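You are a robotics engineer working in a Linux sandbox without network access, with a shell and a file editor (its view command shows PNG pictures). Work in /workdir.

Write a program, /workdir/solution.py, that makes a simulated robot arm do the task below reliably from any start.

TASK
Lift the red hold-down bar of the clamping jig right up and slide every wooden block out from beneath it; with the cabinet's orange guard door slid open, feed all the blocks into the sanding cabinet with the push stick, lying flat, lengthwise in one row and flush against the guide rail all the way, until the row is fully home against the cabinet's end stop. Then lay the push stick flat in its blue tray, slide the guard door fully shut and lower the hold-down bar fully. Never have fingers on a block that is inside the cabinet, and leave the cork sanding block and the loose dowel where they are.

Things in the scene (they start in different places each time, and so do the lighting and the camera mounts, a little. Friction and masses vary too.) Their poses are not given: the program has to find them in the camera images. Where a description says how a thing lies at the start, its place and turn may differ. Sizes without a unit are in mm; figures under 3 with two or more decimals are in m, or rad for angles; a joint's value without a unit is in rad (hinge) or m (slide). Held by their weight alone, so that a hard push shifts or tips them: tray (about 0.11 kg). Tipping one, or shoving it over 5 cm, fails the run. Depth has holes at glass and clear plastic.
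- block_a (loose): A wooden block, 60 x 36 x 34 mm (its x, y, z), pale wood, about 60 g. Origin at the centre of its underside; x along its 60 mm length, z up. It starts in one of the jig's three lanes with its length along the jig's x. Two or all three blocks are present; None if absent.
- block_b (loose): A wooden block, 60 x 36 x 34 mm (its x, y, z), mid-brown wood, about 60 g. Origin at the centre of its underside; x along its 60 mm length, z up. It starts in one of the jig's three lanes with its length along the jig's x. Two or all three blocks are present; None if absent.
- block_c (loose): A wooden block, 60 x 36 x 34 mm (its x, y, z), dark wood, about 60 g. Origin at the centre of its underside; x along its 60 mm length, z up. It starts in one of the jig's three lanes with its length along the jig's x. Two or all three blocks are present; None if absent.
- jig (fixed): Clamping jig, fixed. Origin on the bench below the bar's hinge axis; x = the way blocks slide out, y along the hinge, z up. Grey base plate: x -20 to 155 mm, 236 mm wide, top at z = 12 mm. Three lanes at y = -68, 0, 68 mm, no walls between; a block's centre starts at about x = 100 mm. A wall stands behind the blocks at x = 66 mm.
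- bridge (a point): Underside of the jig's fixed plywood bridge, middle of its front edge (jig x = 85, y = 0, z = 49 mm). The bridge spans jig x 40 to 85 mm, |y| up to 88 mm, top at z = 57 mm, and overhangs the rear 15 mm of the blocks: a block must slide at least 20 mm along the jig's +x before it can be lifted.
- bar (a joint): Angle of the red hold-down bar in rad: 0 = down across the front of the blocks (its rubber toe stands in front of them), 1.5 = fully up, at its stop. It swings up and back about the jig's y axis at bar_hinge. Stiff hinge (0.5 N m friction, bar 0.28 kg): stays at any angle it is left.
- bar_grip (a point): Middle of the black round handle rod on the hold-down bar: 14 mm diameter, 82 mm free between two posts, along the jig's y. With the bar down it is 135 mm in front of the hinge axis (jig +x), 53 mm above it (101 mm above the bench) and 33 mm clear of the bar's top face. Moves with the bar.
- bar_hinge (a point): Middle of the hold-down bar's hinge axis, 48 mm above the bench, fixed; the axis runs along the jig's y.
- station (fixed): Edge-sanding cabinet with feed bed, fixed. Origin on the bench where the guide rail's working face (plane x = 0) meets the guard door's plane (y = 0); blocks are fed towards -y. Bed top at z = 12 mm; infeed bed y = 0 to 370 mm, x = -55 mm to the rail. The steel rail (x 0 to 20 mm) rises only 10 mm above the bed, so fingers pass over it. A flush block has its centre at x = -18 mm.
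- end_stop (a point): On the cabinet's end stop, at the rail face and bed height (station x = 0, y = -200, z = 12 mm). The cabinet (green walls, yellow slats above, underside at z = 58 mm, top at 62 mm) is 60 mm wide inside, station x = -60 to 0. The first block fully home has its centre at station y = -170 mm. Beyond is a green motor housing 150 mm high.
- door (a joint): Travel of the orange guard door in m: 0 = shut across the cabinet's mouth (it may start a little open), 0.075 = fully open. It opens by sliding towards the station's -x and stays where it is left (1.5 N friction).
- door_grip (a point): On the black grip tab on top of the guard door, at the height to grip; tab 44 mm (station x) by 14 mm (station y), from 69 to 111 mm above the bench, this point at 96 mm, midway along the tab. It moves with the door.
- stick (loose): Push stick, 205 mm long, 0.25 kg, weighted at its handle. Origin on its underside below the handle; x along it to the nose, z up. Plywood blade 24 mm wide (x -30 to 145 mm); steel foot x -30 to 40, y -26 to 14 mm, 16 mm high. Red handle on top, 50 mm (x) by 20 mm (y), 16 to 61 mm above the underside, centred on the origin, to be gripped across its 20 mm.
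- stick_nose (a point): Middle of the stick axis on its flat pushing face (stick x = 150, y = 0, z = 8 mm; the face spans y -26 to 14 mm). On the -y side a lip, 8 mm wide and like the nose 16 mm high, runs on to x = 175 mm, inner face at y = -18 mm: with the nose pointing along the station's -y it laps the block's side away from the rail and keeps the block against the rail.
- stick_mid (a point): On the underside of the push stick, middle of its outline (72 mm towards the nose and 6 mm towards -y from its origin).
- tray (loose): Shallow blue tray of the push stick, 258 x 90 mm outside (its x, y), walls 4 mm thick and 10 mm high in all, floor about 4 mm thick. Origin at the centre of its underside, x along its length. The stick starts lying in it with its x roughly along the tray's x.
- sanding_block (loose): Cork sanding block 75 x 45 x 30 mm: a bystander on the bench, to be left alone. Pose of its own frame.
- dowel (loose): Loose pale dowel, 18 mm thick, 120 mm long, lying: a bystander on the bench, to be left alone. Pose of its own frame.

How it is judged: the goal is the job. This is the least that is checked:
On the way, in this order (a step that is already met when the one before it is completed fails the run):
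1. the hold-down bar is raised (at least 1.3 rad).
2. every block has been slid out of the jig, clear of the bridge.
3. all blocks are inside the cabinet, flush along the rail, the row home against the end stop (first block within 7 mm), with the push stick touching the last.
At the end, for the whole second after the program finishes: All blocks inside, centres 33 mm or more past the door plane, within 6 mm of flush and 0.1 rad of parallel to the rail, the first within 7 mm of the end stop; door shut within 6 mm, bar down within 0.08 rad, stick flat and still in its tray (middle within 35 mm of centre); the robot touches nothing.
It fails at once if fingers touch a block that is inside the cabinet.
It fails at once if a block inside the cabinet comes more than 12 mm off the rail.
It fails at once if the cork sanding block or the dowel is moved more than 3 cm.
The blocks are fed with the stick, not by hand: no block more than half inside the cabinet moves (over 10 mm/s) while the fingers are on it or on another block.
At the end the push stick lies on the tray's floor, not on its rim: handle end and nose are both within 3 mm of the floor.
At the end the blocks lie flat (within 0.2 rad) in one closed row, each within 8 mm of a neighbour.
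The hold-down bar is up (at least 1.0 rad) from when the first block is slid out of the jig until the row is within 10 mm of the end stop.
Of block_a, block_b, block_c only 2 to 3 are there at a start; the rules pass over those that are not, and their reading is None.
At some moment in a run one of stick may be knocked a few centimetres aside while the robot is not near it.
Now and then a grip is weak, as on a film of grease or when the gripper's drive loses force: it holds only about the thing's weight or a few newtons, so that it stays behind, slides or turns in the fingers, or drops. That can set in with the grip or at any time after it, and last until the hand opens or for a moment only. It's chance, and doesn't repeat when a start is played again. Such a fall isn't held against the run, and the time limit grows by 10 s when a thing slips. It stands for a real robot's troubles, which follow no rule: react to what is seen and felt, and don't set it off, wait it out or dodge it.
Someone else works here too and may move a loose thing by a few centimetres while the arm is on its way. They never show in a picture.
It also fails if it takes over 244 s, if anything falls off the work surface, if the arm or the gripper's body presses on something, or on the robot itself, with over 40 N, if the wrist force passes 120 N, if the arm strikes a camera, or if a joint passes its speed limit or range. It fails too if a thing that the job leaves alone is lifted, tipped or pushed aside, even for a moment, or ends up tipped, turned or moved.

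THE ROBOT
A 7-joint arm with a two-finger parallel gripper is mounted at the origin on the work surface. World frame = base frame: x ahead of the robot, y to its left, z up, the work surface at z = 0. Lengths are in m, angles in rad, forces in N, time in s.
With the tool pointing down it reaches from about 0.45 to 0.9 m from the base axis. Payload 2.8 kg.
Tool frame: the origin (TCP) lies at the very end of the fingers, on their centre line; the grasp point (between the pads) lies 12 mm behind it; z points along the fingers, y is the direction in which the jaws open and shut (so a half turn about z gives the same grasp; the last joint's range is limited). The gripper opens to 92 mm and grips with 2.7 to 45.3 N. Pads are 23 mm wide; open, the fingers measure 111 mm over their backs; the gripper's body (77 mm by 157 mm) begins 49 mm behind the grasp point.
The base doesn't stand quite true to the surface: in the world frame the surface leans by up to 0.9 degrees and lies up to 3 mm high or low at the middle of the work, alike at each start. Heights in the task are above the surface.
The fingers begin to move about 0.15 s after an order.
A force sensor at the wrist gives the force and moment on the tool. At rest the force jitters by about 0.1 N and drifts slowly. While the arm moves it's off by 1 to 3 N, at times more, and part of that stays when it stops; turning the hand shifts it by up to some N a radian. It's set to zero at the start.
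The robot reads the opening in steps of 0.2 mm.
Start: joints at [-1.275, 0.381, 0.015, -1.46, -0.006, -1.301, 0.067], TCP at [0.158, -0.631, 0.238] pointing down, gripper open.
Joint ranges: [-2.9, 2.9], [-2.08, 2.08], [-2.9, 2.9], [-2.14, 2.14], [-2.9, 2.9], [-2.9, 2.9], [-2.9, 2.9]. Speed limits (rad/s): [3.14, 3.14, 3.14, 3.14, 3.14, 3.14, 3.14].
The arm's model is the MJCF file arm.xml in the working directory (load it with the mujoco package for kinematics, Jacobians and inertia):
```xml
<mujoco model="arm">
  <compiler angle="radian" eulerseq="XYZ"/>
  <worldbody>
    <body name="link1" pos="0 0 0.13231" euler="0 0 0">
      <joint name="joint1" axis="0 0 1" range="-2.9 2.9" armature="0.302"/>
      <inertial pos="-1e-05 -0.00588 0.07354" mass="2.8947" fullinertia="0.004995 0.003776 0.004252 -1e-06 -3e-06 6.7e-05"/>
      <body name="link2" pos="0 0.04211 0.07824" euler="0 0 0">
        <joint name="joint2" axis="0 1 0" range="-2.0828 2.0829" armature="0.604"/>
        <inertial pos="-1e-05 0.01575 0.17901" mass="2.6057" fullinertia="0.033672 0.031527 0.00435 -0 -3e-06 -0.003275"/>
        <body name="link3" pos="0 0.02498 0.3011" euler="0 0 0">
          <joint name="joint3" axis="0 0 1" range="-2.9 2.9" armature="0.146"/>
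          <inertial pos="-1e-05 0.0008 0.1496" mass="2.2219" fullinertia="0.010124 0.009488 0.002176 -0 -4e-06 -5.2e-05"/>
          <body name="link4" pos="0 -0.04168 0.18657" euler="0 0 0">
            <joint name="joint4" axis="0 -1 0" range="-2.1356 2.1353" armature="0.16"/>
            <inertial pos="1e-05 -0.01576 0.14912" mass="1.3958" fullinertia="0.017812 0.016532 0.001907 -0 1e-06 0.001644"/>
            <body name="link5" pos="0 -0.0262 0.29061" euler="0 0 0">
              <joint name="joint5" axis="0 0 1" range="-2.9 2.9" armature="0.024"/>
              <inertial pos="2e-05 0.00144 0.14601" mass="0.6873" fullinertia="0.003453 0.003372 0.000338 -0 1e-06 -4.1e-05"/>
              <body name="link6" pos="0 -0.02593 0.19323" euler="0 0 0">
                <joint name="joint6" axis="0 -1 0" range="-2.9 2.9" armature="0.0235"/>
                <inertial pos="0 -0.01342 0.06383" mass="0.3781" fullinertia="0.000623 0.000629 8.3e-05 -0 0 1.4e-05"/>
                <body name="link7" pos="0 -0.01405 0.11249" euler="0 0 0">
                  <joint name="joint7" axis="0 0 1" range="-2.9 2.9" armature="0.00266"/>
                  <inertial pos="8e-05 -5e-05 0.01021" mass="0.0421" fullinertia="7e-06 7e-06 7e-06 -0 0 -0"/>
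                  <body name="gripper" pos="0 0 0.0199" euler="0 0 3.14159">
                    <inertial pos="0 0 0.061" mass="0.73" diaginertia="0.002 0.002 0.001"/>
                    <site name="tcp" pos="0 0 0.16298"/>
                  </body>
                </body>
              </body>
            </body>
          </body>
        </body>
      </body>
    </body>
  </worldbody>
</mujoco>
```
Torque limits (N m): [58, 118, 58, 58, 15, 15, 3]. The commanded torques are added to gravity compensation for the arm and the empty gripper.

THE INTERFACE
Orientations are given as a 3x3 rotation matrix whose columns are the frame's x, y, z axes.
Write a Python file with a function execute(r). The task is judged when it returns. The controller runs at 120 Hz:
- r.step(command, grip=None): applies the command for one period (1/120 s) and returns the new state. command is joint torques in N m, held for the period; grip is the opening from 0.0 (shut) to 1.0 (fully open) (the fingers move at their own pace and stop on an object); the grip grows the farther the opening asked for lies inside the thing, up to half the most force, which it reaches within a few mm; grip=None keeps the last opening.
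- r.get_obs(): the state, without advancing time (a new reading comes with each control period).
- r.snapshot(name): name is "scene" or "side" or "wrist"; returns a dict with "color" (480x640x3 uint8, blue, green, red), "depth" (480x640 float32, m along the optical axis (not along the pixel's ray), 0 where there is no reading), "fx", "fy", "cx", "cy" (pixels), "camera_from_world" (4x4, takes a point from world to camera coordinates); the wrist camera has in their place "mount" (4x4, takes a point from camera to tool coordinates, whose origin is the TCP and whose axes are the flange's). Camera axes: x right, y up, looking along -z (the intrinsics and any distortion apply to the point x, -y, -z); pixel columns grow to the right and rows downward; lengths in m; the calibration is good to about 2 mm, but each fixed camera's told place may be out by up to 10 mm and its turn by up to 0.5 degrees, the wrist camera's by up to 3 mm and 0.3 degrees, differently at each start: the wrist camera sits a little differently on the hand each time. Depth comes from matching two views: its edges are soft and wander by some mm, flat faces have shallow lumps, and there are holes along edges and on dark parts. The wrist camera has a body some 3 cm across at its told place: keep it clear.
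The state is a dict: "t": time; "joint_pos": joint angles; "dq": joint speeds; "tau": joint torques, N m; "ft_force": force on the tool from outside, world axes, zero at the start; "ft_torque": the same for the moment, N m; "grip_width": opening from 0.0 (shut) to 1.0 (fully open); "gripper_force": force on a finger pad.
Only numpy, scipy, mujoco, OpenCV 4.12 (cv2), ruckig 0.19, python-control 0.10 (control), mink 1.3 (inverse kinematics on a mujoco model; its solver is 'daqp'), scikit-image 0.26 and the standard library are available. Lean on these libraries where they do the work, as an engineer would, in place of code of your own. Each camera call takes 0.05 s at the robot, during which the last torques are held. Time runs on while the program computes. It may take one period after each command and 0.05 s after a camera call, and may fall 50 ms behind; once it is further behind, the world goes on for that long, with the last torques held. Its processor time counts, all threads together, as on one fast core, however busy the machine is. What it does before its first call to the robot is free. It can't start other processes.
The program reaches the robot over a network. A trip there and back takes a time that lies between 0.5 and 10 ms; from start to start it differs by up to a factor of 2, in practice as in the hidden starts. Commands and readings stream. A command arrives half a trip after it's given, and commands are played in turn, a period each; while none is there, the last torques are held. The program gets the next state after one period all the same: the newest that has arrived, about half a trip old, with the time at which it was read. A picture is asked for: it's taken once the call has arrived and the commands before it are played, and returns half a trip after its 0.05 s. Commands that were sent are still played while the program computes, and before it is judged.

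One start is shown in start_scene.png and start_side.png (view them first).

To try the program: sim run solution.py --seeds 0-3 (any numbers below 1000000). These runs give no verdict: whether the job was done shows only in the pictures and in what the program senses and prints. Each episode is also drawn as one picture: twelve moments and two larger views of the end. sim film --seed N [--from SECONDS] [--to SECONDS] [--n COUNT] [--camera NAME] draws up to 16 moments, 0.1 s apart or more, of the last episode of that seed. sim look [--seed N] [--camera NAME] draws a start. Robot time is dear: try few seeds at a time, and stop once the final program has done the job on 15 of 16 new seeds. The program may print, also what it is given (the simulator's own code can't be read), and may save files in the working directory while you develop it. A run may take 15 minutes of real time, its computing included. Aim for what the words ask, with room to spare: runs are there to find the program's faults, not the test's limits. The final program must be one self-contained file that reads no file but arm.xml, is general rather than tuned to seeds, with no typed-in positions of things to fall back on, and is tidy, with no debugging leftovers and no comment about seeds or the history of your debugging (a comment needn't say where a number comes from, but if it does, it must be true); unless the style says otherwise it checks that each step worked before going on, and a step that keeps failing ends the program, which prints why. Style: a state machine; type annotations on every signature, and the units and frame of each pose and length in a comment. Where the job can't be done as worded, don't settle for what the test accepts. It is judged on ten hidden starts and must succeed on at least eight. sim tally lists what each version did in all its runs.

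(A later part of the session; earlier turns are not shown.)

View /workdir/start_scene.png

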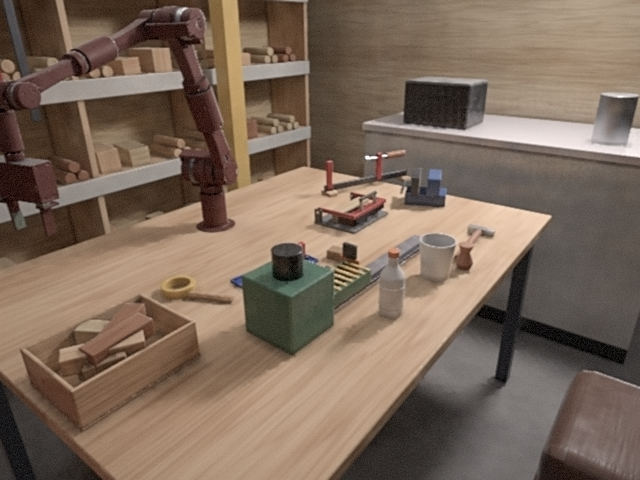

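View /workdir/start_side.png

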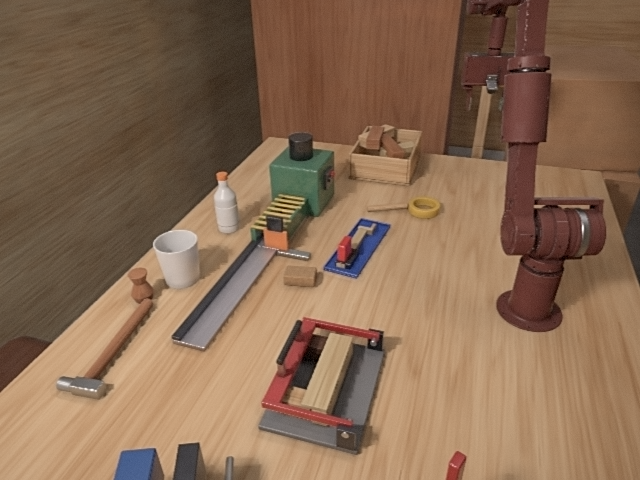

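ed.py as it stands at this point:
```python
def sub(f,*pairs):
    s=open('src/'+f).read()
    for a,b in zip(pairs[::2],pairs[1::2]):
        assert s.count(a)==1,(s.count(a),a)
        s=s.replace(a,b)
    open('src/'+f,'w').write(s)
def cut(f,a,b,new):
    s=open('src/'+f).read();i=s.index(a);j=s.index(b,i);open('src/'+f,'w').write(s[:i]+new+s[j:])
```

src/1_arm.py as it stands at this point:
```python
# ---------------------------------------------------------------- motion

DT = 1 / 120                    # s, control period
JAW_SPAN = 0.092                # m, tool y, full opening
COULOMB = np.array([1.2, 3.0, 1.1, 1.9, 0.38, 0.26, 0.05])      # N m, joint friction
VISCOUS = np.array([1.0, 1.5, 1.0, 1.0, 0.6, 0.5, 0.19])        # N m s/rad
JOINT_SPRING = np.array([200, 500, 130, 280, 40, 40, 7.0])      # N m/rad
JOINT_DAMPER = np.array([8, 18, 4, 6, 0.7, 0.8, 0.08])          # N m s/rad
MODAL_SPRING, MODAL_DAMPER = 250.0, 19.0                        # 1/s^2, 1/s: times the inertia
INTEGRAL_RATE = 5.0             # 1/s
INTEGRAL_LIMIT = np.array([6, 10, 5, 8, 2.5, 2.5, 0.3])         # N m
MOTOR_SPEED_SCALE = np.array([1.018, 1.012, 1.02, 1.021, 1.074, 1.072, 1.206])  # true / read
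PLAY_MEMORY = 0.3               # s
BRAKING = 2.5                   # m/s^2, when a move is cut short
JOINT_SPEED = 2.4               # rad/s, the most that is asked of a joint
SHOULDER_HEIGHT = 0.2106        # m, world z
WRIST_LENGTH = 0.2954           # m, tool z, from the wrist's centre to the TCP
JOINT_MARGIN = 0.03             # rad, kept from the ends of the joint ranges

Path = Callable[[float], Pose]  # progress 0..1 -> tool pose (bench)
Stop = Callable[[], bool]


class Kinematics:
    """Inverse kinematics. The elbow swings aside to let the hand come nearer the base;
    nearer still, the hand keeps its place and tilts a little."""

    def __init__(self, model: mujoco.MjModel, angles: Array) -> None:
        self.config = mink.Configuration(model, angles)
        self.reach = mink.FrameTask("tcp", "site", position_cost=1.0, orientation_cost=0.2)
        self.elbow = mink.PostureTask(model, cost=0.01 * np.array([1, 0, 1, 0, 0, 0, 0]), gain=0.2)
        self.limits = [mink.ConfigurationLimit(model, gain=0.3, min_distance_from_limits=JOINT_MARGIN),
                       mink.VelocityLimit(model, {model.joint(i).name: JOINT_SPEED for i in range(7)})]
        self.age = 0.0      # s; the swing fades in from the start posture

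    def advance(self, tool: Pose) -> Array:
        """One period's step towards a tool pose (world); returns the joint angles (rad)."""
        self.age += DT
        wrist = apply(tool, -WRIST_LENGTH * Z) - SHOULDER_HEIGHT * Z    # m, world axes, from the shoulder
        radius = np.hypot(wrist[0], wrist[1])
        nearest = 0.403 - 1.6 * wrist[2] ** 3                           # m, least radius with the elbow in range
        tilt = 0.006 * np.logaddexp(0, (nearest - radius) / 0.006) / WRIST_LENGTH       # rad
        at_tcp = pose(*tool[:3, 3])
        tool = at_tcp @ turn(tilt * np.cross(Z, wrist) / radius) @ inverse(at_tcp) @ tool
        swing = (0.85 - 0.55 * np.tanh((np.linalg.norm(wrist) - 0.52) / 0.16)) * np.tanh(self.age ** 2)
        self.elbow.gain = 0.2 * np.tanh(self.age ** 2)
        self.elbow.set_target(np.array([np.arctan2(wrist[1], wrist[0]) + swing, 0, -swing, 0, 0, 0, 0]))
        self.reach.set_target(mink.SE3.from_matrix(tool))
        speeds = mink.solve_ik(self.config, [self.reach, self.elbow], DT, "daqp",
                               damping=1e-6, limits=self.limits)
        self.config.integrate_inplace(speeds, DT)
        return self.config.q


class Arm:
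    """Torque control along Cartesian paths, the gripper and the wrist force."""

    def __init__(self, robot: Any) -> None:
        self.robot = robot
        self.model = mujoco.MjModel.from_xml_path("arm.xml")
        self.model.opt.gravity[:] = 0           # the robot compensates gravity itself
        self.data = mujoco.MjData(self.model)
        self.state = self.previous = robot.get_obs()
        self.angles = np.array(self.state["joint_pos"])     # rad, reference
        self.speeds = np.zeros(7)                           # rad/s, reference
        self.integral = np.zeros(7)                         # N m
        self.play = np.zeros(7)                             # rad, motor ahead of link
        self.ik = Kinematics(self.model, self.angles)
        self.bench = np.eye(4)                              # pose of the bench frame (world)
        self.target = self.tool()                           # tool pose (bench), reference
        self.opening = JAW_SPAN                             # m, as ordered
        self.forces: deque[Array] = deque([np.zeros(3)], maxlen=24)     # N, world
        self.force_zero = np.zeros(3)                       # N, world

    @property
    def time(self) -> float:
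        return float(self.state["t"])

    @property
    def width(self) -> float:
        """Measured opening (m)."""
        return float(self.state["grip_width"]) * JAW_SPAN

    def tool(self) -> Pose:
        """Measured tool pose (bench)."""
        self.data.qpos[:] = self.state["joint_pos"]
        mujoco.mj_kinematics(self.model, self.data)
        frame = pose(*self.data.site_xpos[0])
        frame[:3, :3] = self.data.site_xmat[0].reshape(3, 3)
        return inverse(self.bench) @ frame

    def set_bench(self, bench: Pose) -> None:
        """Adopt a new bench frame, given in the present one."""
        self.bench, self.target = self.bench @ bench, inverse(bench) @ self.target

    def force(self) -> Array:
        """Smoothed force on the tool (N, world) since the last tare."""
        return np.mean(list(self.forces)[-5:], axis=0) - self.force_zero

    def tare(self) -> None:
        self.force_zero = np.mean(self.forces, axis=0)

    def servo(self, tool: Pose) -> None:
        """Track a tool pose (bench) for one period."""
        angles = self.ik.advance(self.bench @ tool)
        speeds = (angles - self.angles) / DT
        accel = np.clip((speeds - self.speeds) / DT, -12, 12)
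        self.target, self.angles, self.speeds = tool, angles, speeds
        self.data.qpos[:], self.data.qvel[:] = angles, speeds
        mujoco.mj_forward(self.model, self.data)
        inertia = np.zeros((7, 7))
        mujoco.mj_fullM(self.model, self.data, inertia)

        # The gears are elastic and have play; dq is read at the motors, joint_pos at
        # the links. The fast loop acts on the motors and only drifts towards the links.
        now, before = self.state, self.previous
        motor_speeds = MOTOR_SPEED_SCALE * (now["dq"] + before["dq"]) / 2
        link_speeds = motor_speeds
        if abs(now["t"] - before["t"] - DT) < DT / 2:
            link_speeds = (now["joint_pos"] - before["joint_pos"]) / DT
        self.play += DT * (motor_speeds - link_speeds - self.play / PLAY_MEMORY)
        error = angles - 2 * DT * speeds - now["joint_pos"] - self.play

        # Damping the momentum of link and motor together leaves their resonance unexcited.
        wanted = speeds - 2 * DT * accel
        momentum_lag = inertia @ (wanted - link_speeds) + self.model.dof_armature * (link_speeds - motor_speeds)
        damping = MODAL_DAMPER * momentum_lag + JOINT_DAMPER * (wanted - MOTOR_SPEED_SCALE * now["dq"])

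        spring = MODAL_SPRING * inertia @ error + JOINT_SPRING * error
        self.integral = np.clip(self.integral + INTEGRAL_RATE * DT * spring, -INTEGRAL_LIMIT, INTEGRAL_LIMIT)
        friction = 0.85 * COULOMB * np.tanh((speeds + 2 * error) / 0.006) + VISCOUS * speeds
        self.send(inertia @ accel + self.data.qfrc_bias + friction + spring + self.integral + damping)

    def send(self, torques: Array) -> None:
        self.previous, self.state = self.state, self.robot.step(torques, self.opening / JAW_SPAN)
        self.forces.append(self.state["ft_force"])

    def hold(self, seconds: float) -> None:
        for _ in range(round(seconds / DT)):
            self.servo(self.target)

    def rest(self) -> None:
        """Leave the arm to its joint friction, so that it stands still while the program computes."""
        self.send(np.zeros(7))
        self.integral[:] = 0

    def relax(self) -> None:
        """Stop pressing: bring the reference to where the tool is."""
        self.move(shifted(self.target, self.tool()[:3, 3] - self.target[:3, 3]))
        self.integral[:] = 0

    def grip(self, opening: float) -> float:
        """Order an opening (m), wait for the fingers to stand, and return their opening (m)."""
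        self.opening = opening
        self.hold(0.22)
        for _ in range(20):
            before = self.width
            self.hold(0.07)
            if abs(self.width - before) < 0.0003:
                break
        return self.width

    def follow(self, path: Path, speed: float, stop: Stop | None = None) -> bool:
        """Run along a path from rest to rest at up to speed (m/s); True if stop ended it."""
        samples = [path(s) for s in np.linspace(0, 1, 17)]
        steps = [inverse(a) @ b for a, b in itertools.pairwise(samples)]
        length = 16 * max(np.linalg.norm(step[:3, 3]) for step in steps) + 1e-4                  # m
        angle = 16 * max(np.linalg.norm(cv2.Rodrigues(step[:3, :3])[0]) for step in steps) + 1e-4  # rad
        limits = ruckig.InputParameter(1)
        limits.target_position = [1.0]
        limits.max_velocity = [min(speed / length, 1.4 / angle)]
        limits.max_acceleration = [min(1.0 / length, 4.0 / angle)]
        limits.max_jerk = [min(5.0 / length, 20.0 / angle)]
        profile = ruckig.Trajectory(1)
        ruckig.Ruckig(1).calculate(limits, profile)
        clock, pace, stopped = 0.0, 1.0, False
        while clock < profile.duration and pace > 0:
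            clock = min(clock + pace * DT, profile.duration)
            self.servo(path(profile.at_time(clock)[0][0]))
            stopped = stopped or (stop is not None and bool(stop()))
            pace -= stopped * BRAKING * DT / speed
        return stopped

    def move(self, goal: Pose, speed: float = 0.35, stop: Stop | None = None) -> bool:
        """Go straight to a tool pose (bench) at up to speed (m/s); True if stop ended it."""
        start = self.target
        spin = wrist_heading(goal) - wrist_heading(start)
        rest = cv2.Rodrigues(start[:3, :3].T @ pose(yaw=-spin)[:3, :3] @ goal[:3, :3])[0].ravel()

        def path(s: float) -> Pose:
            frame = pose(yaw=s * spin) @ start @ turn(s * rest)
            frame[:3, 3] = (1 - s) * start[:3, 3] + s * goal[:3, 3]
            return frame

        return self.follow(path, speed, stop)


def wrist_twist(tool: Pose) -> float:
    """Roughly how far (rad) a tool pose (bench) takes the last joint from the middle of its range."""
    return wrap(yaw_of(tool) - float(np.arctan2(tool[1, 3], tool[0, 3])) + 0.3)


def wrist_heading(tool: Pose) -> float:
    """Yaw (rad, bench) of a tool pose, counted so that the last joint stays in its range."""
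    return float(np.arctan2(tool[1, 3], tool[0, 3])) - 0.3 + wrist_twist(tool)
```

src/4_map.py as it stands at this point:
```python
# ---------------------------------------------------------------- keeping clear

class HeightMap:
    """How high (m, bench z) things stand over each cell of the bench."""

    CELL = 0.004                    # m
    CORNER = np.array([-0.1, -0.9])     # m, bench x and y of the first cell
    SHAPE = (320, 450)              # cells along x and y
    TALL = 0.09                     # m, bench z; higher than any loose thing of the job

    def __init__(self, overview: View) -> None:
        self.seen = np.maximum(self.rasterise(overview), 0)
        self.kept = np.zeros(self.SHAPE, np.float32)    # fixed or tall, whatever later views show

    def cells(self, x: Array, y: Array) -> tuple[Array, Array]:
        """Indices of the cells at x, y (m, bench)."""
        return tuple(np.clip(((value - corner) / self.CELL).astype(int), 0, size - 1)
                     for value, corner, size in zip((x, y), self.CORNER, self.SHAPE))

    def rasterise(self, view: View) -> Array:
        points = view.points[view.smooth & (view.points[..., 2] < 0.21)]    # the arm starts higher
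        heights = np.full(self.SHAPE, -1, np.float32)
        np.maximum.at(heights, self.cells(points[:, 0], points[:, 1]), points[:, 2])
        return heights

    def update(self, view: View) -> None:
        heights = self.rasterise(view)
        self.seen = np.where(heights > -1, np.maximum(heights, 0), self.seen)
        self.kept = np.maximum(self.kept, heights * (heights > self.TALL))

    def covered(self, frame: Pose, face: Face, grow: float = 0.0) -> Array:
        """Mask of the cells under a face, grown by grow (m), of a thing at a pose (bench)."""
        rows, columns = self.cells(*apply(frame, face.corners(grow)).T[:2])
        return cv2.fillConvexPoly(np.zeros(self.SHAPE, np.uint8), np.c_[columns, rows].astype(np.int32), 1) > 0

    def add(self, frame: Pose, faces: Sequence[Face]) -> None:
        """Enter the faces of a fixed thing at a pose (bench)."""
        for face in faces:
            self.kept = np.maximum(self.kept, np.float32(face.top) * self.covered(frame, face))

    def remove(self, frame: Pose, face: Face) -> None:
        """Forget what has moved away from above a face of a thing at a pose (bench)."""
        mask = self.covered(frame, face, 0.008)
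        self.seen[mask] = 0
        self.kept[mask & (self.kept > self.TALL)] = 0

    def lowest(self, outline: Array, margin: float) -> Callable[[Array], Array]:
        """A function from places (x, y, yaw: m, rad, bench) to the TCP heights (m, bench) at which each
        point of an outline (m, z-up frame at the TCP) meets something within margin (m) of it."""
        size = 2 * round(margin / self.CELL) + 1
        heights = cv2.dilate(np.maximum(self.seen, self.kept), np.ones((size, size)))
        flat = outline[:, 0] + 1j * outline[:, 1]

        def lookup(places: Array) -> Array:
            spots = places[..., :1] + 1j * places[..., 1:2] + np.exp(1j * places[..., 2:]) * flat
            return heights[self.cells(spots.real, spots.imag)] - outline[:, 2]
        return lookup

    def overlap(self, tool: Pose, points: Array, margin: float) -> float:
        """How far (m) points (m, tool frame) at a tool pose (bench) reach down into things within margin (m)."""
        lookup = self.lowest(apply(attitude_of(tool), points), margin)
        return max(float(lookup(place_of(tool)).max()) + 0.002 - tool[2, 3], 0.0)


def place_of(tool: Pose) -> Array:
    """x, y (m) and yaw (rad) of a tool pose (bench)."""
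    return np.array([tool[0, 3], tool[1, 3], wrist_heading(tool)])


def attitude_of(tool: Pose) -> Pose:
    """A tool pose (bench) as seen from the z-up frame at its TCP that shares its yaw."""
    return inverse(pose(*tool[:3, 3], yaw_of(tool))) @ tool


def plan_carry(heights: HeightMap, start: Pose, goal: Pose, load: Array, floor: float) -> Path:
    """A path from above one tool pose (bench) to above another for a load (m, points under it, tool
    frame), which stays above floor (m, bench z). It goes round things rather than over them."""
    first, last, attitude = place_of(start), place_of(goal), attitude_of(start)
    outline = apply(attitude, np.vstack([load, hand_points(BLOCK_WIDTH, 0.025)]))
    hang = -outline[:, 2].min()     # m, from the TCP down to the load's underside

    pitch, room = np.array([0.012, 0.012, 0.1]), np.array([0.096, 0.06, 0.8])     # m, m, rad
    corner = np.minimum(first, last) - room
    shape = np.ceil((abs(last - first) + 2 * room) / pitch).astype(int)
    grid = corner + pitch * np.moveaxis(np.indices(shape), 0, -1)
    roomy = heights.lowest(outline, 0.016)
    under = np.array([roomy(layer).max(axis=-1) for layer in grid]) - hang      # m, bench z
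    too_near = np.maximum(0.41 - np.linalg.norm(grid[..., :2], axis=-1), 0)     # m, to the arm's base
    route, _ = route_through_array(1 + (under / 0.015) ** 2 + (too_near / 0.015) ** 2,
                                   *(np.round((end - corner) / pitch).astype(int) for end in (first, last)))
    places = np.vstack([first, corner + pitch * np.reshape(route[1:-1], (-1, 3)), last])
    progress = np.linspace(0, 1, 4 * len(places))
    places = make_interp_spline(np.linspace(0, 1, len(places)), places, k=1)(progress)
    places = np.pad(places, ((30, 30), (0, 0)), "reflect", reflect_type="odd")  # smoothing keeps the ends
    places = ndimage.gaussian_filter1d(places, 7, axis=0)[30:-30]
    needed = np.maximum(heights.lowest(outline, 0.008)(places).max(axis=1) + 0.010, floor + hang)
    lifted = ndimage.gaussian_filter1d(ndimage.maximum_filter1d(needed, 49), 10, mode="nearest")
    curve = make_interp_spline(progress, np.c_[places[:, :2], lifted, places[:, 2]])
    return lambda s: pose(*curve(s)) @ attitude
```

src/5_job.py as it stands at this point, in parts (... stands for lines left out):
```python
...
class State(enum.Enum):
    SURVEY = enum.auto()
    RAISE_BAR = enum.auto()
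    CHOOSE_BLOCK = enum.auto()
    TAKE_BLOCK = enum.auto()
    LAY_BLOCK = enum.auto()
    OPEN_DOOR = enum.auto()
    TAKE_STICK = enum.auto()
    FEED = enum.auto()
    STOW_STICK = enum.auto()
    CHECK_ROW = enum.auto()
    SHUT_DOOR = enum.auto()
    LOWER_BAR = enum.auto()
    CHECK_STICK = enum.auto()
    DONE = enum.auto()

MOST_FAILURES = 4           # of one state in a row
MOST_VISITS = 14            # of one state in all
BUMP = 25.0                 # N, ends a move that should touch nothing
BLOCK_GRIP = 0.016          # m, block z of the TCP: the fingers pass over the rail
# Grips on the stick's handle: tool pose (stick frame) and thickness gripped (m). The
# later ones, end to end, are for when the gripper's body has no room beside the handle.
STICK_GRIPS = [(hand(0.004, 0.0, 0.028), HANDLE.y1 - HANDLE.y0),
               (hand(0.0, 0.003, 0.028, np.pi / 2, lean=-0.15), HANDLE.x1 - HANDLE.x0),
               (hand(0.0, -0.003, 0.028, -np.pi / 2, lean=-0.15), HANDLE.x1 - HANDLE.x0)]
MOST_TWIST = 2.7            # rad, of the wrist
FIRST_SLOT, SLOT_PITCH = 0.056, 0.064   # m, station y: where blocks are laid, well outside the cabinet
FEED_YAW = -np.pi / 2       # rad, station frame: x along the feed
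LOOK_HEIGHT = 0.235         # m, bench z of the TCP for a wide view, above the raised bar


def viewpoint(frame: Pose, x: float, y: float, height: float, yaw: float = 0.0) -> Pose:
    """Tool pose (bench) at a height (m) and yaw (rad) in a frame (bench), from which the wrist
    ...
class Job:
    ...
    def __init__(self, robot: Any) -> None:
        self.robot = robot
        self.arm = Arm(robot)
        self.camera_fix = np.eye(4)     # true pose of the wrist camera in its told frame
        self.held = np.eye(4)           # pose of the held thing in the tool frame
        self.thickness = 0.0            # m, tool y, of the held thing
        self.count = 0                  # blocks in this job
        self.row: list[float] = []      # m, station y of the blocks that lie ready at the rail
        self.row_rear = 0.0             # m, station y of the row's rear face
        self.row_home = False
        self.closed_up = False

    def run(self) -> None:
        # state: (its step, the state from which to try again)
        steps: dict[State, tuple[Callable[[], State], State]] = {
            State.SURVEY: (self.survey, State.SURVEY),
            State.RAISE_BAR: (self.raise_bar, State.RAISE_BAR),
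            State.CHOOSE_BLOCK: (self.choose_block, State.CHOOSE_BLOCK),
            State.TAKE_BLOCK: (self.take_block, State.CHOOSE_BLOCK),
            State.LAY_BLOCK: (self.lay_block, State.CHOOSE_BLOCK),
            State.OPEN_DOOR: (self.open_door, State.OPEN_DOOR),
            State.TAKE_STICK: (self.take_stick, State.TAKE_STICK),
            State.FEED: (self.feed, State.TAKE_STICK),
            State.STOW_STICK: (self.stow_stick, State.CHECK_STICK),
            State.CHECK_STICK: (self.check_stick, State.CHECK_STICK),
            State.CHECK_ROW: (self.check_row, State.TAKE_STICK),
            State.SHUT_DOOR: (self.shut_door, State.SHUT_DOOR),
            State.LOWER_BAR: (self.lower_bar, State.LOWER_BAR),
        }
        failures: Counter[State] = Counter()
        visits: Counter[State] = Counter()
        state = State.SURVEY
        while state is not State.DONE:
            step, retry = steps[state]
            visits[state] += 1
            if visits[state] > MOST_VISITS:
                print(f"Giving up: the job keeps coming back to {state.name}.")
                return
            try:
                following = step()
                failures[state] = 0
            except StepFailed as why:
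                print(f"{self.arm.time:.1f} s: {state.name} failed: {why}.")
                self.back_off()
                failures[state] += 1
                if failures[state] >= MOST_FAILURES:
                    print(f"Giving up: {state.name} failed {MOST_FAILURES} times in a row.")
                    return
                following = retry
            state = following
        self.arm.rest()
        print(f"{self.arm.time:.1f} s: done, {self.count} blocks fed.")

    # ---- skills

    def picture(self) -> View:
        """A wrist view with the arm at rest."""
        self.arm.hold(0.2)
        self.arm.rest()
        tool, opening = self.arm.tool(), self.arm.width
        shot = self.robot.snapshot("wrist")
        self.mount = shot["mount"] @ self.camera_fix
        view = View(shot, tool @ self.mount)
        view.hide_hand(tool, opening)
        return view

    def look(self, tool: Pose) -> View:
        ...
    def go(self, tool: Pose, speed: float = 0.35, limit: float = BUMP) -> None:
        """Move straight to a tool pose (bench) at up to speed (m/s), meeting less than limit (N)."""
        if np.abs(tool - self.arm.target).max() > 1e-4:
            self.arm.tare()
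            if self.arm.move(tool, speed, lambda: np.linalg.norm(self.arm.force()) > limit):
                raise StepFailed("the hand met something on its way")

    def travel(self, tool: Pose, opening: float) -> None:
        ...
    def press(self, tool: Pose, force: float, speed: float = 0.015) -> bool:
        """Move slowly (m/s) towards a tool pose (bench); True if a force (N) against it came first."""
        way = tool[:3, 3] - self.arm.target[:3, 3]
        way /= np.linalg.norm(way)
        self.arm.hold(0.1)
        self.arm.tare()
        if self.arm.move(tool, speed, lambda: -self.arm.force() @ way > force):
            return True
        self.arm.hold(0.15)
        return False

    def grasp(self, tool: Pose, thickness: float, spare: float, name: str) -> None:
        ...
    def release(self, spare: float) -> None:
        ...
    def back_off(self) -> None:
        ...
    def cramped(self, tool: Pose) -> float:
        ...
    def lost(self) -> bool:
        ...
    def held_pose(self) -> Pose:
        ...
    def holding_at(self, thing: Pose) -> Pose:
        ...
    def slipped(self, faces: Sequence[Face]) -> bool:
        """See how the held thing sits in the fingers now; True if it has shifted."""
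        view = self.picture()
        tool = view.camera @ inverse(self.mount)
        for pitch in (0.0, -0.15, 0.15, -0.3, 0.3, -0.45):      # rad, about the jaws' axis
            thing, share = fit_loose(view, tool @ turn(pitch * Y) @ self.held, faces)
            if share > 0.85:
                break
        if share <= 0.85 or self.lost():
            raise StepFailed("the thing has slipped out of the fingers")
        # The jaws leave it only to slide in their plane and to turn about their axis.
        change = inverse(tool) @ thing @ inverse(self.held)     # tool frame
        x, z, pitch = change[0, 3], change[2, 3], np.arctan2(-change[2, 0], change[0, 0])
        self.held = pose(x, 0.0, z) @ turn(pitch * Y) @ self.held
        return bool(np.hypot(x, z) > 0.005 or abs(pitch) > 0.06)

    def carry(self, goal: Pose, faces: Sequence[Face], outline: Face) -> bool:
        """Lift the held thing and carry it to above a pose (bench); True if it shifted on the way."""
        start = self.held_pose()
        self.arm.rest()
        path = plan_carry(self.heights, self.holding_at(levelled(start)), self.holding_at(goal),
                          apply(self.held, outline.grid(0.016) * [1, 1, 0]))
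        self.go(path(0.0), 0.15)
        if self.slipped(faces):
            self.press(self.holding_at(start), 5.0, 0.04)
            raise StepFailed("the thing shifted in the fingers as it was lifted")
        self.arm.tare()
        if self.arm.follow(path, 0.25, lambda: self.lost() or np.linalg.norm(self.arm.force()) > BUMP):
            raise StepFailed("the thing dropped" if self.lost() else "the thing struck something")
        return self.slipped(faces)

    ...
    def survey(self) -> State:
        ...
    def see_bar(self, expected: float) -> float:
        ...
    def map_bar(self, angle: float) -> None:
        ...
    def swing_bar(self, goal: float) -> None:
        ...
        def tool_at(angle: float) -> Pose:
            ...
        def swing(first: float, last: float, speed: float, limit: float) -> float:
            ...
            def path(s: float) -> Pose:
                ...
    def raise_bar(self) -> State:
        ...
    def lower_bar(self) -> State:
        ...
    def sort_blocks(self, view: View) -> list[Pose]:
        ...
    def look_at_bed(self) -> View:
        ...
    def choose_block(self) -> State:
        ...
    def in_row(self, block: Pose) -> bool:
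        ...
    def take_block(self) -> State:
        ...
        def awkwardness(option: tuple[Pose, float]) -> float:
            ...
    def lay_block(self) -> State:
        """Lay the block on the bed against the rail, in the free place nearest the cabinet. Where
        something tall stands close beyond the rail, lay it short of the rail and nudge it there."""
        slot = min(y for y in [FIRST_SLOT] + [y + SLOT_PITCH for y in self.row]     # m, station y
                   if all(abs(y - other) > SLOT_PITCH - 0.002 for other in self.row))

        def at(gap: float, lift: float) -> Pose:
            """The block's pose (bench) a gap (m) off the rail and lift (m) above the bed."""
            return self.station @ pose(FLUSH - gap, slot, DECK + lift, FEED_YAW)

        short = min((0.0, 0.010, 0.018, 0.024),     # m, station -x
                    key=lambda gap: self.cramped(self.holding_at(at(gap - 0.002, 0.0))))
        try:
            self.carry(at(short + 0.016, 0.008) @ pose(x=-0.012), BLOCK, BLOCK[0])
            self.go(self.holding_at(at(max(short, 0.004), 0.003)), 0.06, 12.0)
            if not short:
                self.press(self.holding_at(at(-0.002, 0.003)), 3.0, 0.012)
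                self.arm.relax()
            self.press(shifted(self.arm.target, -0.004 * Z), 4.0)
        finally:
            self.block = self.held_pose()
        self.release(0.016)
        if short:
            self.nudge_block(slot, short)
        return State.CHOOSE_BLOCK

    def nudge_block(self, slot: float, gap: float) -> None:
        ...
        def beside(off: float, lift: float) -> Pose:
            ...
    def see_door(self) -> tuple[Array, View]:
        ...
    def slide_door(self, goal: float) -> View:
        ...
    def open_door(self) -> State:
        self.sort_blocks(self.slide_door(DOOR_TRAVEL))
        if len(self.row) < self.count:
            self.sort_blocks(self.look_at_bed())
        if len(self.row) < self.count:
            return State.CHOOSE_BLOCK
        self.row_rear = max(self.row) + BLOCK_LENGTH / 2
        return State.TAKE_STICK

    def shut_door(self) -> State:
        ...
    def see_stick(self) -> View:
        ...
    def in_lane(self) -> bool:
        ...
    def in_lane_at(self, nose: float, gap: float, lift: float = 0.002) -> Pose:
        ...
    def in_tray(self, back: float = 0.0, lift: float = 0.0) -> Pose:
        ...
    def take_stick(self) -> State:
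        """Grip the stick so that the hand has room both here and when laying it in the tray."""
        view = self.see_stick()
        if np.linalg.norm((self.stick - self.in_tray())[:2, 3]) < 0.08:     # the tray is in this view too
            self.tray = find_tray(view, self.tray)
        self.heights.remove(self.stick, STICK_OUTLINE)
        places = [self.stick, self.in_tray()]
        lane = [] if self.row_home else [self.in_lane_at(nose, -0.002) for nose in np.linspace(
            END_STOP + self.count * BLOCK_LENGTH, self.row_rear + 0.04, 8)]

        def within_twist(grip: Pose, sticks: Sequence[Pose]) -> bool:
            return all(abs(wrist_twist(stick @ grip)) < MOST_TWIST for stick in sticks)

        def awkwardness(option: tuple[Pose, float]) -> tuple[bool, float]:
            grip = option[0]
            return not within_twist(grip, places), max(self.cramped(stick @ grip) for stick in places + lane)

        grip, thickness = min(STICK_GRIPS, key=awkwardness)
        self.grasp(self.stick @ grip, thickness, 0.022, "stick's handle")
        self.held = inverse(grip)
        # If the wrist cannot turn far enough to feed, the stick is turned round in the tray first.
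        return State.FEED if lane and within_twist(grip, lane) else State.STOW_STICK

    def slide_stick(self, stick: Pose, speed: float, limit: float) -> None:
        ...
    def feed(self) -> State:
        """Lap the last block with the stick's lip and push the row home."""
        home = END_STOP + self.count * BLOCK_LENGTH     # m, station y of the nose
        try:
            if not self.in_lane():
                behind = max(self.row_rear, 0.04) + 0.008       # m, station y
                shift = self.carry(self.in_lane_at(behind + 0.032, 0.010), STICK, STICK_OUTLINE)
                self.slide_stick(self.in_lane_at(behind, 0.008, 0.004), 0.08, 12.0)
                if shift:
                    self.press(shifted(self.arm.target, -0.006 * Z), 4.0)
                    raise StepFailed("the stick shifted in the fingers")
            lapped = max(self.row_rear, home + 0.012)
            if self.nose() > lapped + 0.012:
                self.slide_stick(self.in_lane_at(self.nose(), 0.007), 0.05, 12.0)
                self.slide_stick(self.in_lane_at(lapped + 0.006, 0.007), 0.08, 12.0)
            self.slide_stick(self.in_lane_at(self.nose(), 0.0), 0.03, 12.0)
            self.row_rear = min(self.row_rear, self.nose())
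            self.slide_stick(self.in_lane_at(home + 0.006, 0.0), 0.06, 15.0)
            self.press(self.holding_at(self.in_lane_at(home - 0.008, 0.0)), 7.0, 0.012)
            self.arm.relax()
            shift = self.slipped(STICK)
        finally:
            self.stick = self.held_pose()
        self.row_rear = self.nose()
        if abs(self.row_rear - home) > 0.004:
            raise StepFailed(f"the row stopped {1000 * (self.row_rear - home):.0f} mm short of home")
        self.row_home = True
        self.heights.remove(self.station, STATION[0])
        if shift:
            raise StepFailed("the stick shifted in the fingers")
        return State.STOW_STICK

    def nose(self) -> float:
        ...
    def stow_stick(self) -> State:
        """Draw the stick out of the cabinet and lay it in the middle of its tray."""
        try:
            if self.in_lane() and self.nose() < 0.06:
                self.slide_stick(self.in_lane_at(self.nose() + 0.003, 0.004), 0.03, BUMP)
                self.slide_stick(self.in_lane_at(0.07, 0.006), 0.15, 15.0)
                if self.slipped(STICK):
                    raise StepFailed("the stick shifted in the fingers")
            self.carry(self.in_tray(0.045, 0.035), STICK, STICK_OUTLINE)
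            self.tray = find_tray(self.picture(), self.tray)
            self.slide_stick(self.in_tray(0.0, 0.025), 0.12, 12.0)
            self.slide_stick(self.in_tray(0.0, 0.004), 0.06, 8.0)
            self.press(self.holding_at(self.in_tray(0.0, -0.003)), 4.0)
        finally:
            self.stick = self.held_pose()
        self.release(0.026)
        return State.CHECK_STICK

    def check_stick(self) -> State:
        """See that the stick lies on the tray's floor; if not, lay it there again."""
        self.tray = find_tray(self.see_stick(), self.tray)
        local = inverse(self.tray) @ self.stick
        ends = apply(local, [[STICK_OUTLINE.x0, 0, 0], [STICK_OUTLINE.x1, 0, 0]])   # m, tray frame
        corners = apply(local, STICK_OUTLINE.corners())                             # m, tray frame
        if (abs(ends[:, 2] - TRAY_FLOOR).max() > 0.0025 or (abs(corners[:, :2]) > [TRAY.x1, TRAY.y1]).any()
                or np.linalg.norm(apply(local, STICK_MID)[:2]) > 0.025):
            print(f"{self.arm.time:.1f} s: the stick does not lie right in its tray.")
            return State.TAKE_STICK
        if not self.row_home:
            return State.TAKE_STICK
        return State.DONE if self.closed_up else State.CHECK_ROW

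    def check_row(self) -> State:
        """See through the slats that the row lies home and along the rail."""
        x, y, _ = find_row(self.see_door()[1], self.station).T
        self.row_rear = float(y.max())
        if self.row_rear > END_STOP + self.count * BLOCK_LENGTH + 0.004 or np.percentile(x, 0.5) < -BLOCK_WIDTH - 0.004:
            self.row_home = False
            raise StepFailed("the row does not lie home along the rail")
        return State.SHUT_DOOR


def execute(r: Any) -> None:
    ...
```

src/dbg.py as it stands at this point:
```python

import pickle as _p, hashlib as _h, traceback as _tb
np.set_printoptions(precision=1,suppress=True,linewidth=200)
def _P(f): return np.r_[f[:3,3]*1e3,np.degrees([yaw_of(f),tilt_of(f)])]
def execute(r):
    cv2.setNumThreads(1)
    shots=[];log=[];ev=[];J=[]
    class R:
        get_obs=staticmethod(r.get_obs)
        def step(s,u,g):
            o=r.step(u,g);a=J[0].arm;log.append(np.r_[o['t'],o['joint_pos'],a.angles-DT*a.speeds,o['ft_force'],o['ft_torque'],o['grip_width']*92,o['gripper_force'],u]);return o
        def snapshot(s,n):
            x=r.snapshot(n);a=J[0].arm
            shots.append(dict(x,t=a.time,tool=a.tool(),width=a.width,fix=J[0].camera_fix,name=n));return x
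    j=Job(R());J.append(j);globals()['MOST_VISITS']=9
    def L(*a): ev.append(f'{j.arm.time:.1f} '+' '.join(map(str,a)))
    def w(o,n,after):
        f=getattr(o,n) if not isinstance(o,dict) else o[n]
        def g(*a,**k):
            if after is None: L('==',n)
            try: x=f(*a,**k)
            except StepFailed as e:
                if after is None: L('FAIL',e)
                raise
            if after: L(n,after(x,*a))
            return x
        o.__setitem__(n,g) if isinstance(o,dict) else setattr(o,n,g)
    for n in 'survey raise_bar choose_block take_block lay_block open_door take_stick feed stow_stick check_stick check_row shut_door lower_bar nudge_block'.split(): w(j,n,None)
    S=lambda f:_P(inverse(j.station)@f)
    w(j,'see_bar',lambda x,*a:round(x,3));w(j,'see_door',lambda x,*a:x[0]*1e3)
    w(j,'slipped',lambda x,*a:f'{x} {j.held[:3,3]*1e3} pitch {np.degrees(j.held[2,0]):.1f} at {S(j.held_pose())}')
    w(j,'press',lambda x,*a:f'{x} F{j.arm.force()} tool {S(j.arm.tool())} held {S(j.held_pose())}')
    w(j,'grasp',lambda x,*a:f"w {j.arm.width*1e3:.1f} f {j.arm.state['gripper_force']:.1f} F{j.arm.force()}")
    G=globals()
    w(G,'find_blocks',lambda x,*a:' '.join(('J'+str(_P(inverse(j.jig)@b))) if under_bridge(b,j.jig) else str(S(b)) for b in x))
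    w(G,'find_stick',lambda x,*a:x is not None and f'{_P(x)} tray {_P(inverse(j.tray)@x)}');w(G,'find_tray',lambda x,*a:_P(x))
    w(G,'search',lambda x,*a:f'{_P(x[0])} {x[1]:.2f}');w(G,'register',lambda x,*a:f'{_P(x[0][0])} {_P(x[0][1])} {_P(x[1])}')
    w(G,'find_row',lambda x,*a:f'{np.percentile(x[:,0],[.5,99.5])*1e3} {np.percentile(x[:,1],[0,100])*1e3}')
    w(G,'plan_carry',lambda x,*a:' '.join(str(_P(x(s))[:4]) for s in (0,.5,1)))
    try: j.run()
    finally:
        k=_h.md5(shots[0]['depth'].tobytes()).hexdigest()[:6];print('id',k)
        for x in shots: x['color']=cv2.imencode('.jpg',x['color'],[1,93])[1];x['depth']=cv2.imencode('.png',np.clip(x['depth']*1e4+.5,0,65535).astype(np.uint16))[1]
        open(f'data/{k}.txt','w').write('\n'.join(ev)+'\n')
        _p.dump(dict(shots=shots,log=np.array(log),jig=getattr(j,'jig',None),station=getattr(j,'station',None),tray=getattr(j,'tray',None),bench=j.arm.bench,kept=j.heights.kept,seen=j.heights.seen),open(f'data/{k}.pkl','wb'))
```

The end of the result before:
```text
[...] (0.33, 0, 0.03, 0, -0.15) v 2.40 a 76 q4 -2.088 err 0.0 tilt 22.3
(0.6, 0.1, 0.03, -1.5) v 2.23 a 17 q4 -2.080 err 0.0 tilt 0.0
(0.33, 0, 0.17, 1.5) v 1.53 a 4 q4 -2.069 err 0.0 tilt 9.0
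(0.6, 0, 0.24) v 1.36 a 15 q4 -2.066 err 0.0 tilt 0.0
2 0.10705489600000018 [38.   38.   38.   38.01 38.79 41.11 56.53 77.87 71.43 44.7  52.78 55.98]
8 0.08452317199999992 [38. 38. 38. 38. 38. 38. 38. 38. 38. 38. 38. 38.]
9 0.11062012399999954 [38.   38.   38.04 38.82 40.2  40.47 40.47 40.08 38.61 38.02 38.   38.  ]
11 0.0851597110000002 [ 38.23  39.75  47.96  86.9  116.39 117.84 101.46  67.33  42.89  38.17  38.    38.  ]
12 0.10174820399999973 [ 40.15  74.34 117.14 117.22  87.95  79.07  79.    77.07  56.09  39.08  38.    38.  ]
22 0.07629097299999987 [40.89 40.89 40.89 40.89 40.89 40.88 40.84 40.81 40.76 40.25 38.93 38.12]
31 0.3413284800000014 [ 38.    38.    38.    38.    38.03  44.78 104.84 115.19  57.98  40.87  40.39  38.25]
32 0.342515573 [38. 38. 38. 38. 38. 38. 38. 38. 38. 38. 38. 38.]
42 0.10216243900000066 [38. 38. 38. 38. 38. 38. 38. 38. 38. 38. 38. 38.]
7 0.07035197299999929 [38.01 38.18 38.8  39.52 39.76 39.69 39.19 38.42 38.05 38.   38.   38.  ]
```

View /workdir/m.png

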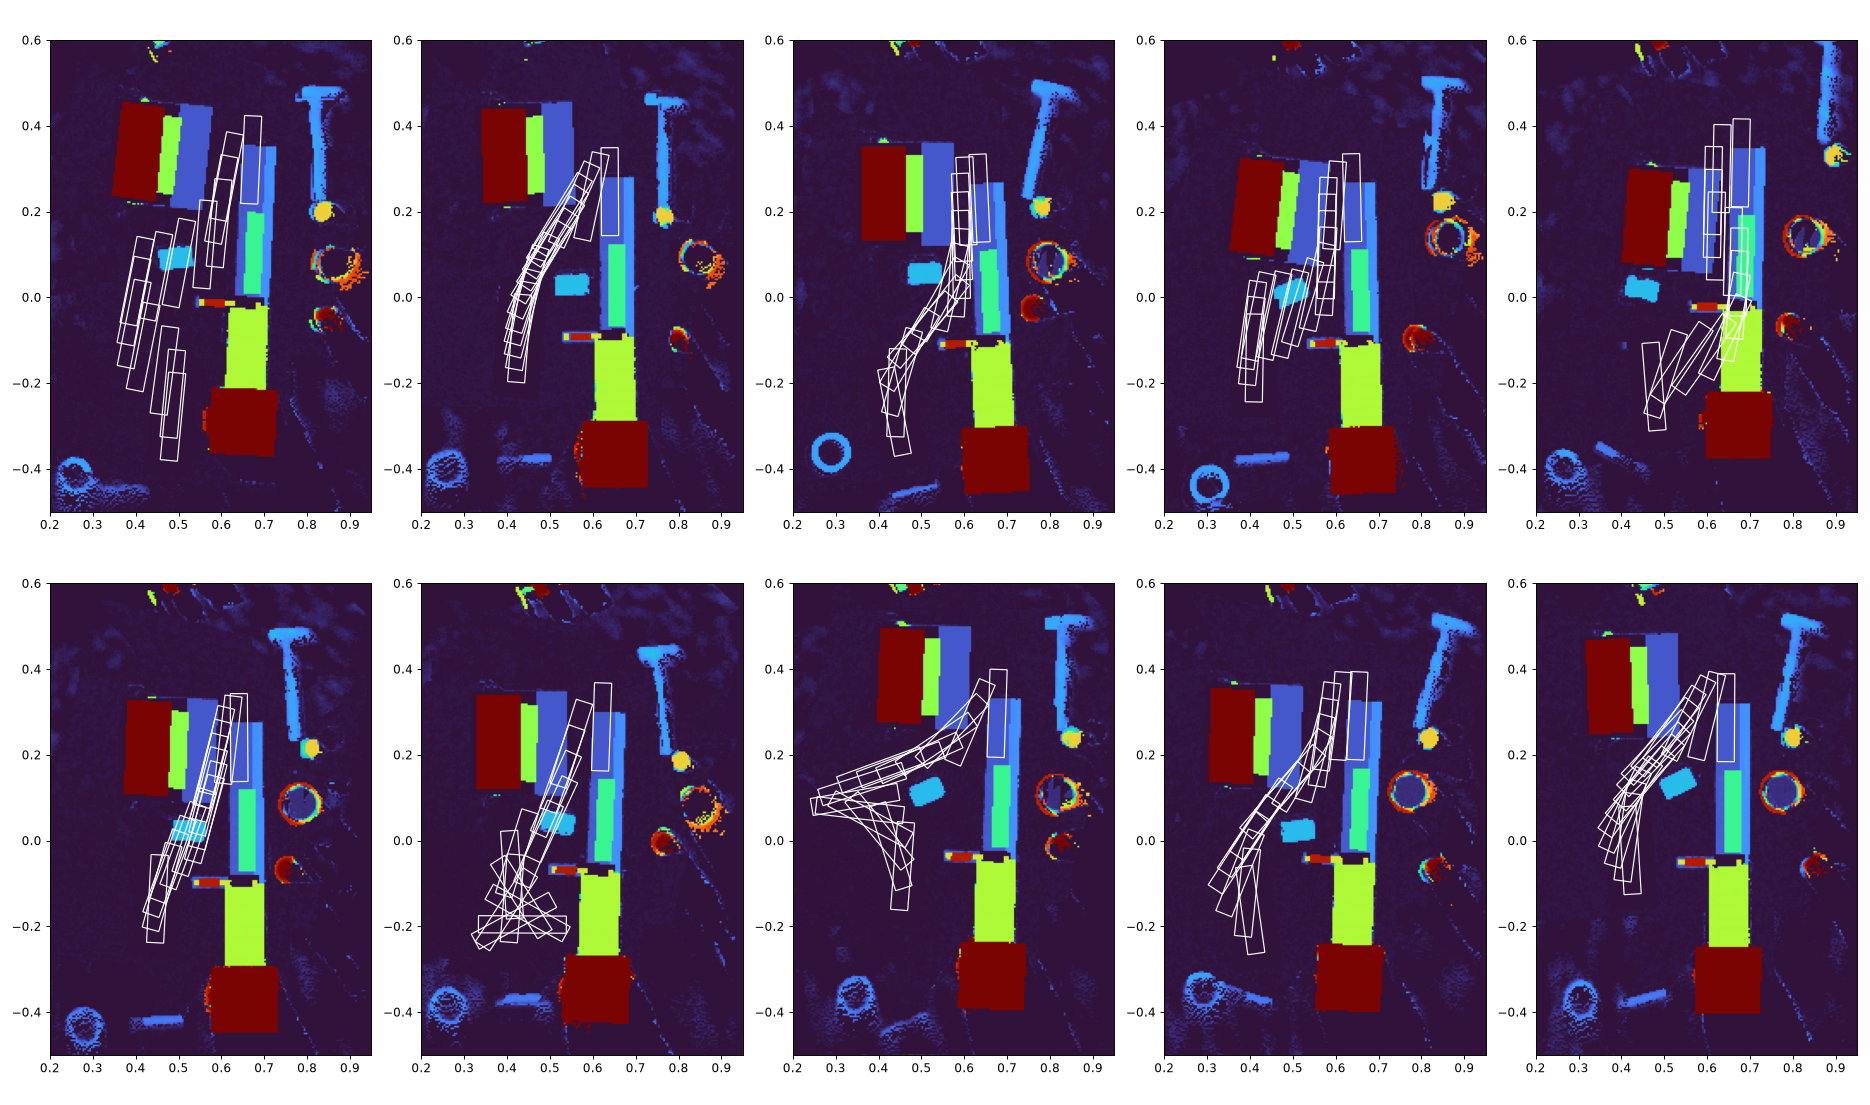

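```bash
cd /workdir; python - <<'E'
from ed import *
sub('1_arm.py',"        limits = ruckig.InputParameter(1)\n",'''        radius = np.mean([np.linalg.norm(apply(tool, -WRIST_LENGTH * Z)[:2]) for tool in samples])  # m
        speed = min(speed, float(np.interp(radius, [0.36, 0.50], [0.12, 0.35])))    # the joints race near the base
        limits = ruckig.InputParameter(1)
''')
sub('4_map.py',"    too_near = np.maximum(0.41 - np.linalg.norm(grid[..., :2], axis=-1), 0)     # m, to the arm's base\n",
'''    wrist = grid[..., 0] + 1j * grid[..., 1] - WRIST_LENGTH * complex(*attitude[:2, 2]) * np.exp(1j * grid[..., 2])
    too_near = np.maximum(0.41 - abs(wrist), 0)                                 # m, to the arm's base
''')
cut('5_job.py',"STICK_GRIPS = [","MOST_TWIST",'''STICK_GRIPS = [(hand(0.004, 0.0, 0.028), HANDLE.y1 - HANDLE.y0)] + [
    (hand(0.0, -0.02 * lean * side, 0.028, side * np.pi / 2, lean), HANDLE.x1 - HANDLE.x0)
    for side in (1, -1) for lean in (0.0, -0.15)]
''')
sub('5_job.py','''        # The jaws leave it only to slide in their plane and to turn about their axis.
''','''        return self.reseat(tool, thing)

    def reseat(self, tool: Pose, thing: Pose) -> bool:
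        """Note how a thing (bench) sits in the hand at a pose (bench); True if that is a marked change.
        The jaws leave it only to slide in their plane and to turn about their axis."""
''',"        self.held = inverse(grip)\n","        self.held = inverse(grip)\n        self.reseat(self.arm.tool(), self.stick)\n",
"outline: Face) -> bool:\n        \"\"\"Lift the held thing and carry it to above a pose (bench); True if it shifted on the way.\"\"\"",
"outline: Face, floor: float) -> bool:\n        \"\"\"Carry the held thing, no lower than floor (m, bench z), to above a pose (bench).\n        True if it shifted in the fingers on the way.\"\"\"",
"* [1, 1, 0]))","* [1, 1, 0]), floor)","follow(path, 0.25,","follow(path, 0.22,",
"        self.arm.tare()\n        if self.arm.follow(path, 0.22","        self.arm.tare()\n        if self.arm.follow(path, 0.22",
"at(short + 0.016, 0.008) @ pose(x=-0.012), BLOCK, BLOCK[0])","at(max(short, 0.016), 0.0) @ pose(x=-0.012), BLOCK, BLOCK[0], DECK + 0.010)",
"0.010), STICK, STICK_OUTLINE)","0.010), STICK, STICK_OUTLINE, STICK_FLOOR)",
"self.in_tray(0.045, 0.035), STICK, STICK_OUTLINE)","self.in_tray(0.045), STICK, STICK_OUTLINE, STICK_FLOOR)",
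"FIRST_SLOT, SLOT_PITCH =","STICK_FLOOR = 0.038         # m, bench z: the carried stick clears the cork block wherever that is\nFIRST_SLOT, SLOT_PITCH =",
"                self.slide_stick(self.in_lane_at(behind, 0.008, 0.004)",'''                if self.row_moved():
                    print(f"{self.arm.time:.1f} s: a block has been moved; the row must be laid again.")
                    self.row = []
                    return State.STOW_STICK
                self.slide_stick(self.in_lane_at(behind, 0.008, 0.004)''',
"        if not self.row_home:\n            return State.TAKE_STICK\n","        if not self.row_home:\n            return State.TAKE_STICK if self.row else State.CHOOSE_BLOCK\n",
'''        self.arm.rest()
        shot = self.robot.snapshot("side")
        overview = View(shot, inverse(shot["camera_from_world"] @ self.arm.bench))
        overview.shift(inverse(overview.surface(0.004)))
''','''        overview = self.overview()
''',"    def look(",'''    def overview(self) -> View:
        """A view of the whole bench from the side camera."""
        self.arm.rest()
        shot = self.robot.snapshot("side")
        view = View(shot, inverse(shot["camera_from_world"] @ self.arm.bench))
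        view.shift(inverse(view.surface(0.004)))
        return view

    def look(''',"        self.row_rear = max(self.row) + BLOCK_LENGTH / 2\n","        self.row_rear = max(self.row) + BLOCK_LENGTH / 2\n        self.row_view = self.overview()\n",
"        self.row_home = False\n        self.closed_up","        self.row_view: View | None = None       # of the checked row, until it is pushed\n        self.row_home = False\n        self.closed_up",
"            self.row_rear = min(self.row_rear, self.nose())\n","            self.row_rear, self.row_view = min(self.row_rear, self.nose()), None\n",
"    def feed(",'''    def row_moved(self) -> bool:
        """Whether part of the waiting row, which the wrist camera cannot see from behind it, has gone."""
        if self.row_view is None:
            return False
        x, y, z = cv2.split(cv2.transform(self.row_view.points, inverse(self.station)[:3]))
        tops = (abs(x - FLUSH) < 0.03) & (y > 0.03) & (y < self.row_rear + 0.02) & (abs(z - 0.046) < 0.01)
        gone = tops & (self.overview().points[..., 2] < z - 0.018)
        return bool(gone.sum() > 0.12 * tops.sum() / self.count)

    def feed(''')
sub('dbg.py',"    try: j.run()\n",'''    fol=j.arm.follow;todo=list(FAULTS)
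    def follow(path,speed,stop=None):
        st=[e for e in ev if '==' in e][-1].split()[-1]
        for f in todo:
            if f[:2]==(st,speed) and j.arm.opening==0:
                todo.remove(f)
                if f[3]: loose[:]=[j.arm.time+f[2],j.arm.time+f[2]+f[3],j.arm.width/.092+.004];L('INJECT',f)
                break
        return fol(path,speed,stop)
    j.arm.follow=follow
    ts=j.take_stick
    def take():
        if ('shove',) in todo:
            todo.remove(('shove',));y=sorted(j.row)[-1];h=j.station@hand(FLUSH,y,.028,FEED_YAW);j.grasp(h,.036,.016,'x');j.go(j.station@hand(FLUSH-.02,y+.008,.028,FEED_YAW+.2),.05);j.release(.016)
        return ts()
    j.take_stick=take
    try: j.run()
''',"            o=r.step(u,g);","            if loose[0]<J[0].arm.time<loose[1]: g=max(g,loose[2])\n            o=r.step(u,g);","J=[]\n","J=[];loose=[0,0,0]\n","import pickle as _p","FAULTS=[]\nimport pickle as _p",";globals()['MOST_VISITS']=9","")
E
cat > go.sh <<'E'
#!/bin/bash
cd /workdir; n=dbg$$; cat src/[0-5]_*.py src/dbg.py | sed "s/^FAULTS=\[\]/FAULTS=[$2]/" > $n.py
sim run $n.py --seeds $1 > $n.out; grep -v 'drawn\|printed:' $n.out
awk '/^seed [0-9]+:/{s=$2;sub(":","",s)} /^ +id /{system("mv data/"$2".pkl data/s"s".pkl; mv data/"$2".txt data/s"s".txt")}' $n.out; grep drawn $n.out | tail -1; rm $n.py $n.out
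E
./go.sh 13 "('raise_bar',.09,.7,.5),('lay_block',.22,1.0,.5),('open_door',.08,.3,3),('feed',.22,2,.5),('stow_stick',.22,1.5,.5)" > a1 2>&1 &
./go.sh 14 "('lay_block',.22,.7,.5),('feed',.06,2.5,5),('stow_stick',.15,.4,2),('lower_bar',.09,1.8,2)" > a2 2>&1 &
./go.sh 42 "('shove',),('lay_block',.22,1.3,.5),('stow_stick',.22,3.,.5)" > a3 2>&1 &
./go.sh 16 "('lay_block',.22,0,0),('lay_block',.22,1.5,.5),('feed',.22,3.2,.5),('stow_stick',.22,2.3,.5)" > a4 2>&1 &
wait; cat a1 a2 a3 a4
```

```text
seed 13: ran (142.18 s, 1.23 s of it while the program computed)
  peaks (forces smoothed over 0.04 s; joint_speed as a share of its limit): {'wrist_N': 17.87, 'joint_speed': 0.48}; upsets: ['stick knocked at 49.4 s']
    68.3 s: OPEN_DOOR failed: the door stands 51 mm open.
    85.0 s: FEED failed: the thing dropped.
    104.2 s: STOW_STICK failed: the thing dropped.
    106.8 s: the stick does not lie right in its tray.
    140.7 s: done, 3 blocks fed.
    id 6818bb
1 run
seed 13 drawn, picture: /workdir/pics/film_59_13.png
seed 14: ran (117.06 s, 1.81 s of it while the program computed)
  peaks (forces smoothed over 0.04 s; joint_speed as a share of its limit): {'wrist_N': 13.99, 'joint_speed': 0.52}; upsets: ['stick knocked at 18.7 s']
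    28.5 s: LAY_BLOCK failed: the thing dropped.
    94.7 s: FEED failed: the stick shifted in the fingers.
    104.1 s: STOW_STICK failed: the thing shifted in the fingers as it was lifted.
    106.6 s: CHECK_STICK failed: the tray is not to be seen.
    109.1 s: CHECK_STICK failed: the tray is not to be seen.
    111.5 s: CHECK_STICK failed: the tray is not to be seen.
    113.9 s: CHECK_STICK failed: the tray is not to be seen.
    Giving up: CHECK_STICK failed 4 times in a row.
    id 659b11
1 run
seed 14 drawn, picture: /workdir/pics/film_60_14.png
seed 42: ran (152.92 s, 1.29 s of it while the program computed)
  peaks (forces smoothed over 0.04 s; joint_speed as a share of its limit): {'wrist_N': 18.24, 'joint_speed': 0.69}; upsets: ['stick knocked at 16.0 s']
    75.5 s: a block has been moved; the row must be laid again.
    79.7 s: STOW_STICK failed: the stick is stuck.
    151.3 s: done, 2 blocks fed.
    id 72fe9b
1 run
seed 42 drawn, picture: /workdir/pics/film_61_42.png
seed 16: ran (136.25 s, 1.11 s of it while the program computed)
  peaks (forces smoothed over 0.04 s; joint_speed as a share of its limit): {'wrist_N': 18.14, 'joint_speed': 0.56}
    43.4 s: LAY_BLOCK failed: the thing has slipped out of the fingers.
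    88.6 s: FEED failed: the thing has slipped out of the fingers.
    107.6 s: STOW_STICK failed: the stick is stuck.
    134.7 s: done, 3 blocks fed.
    id f015fb
1 run
seed 16 drawn, picture: /workdir/pics/film_62_16.png
```

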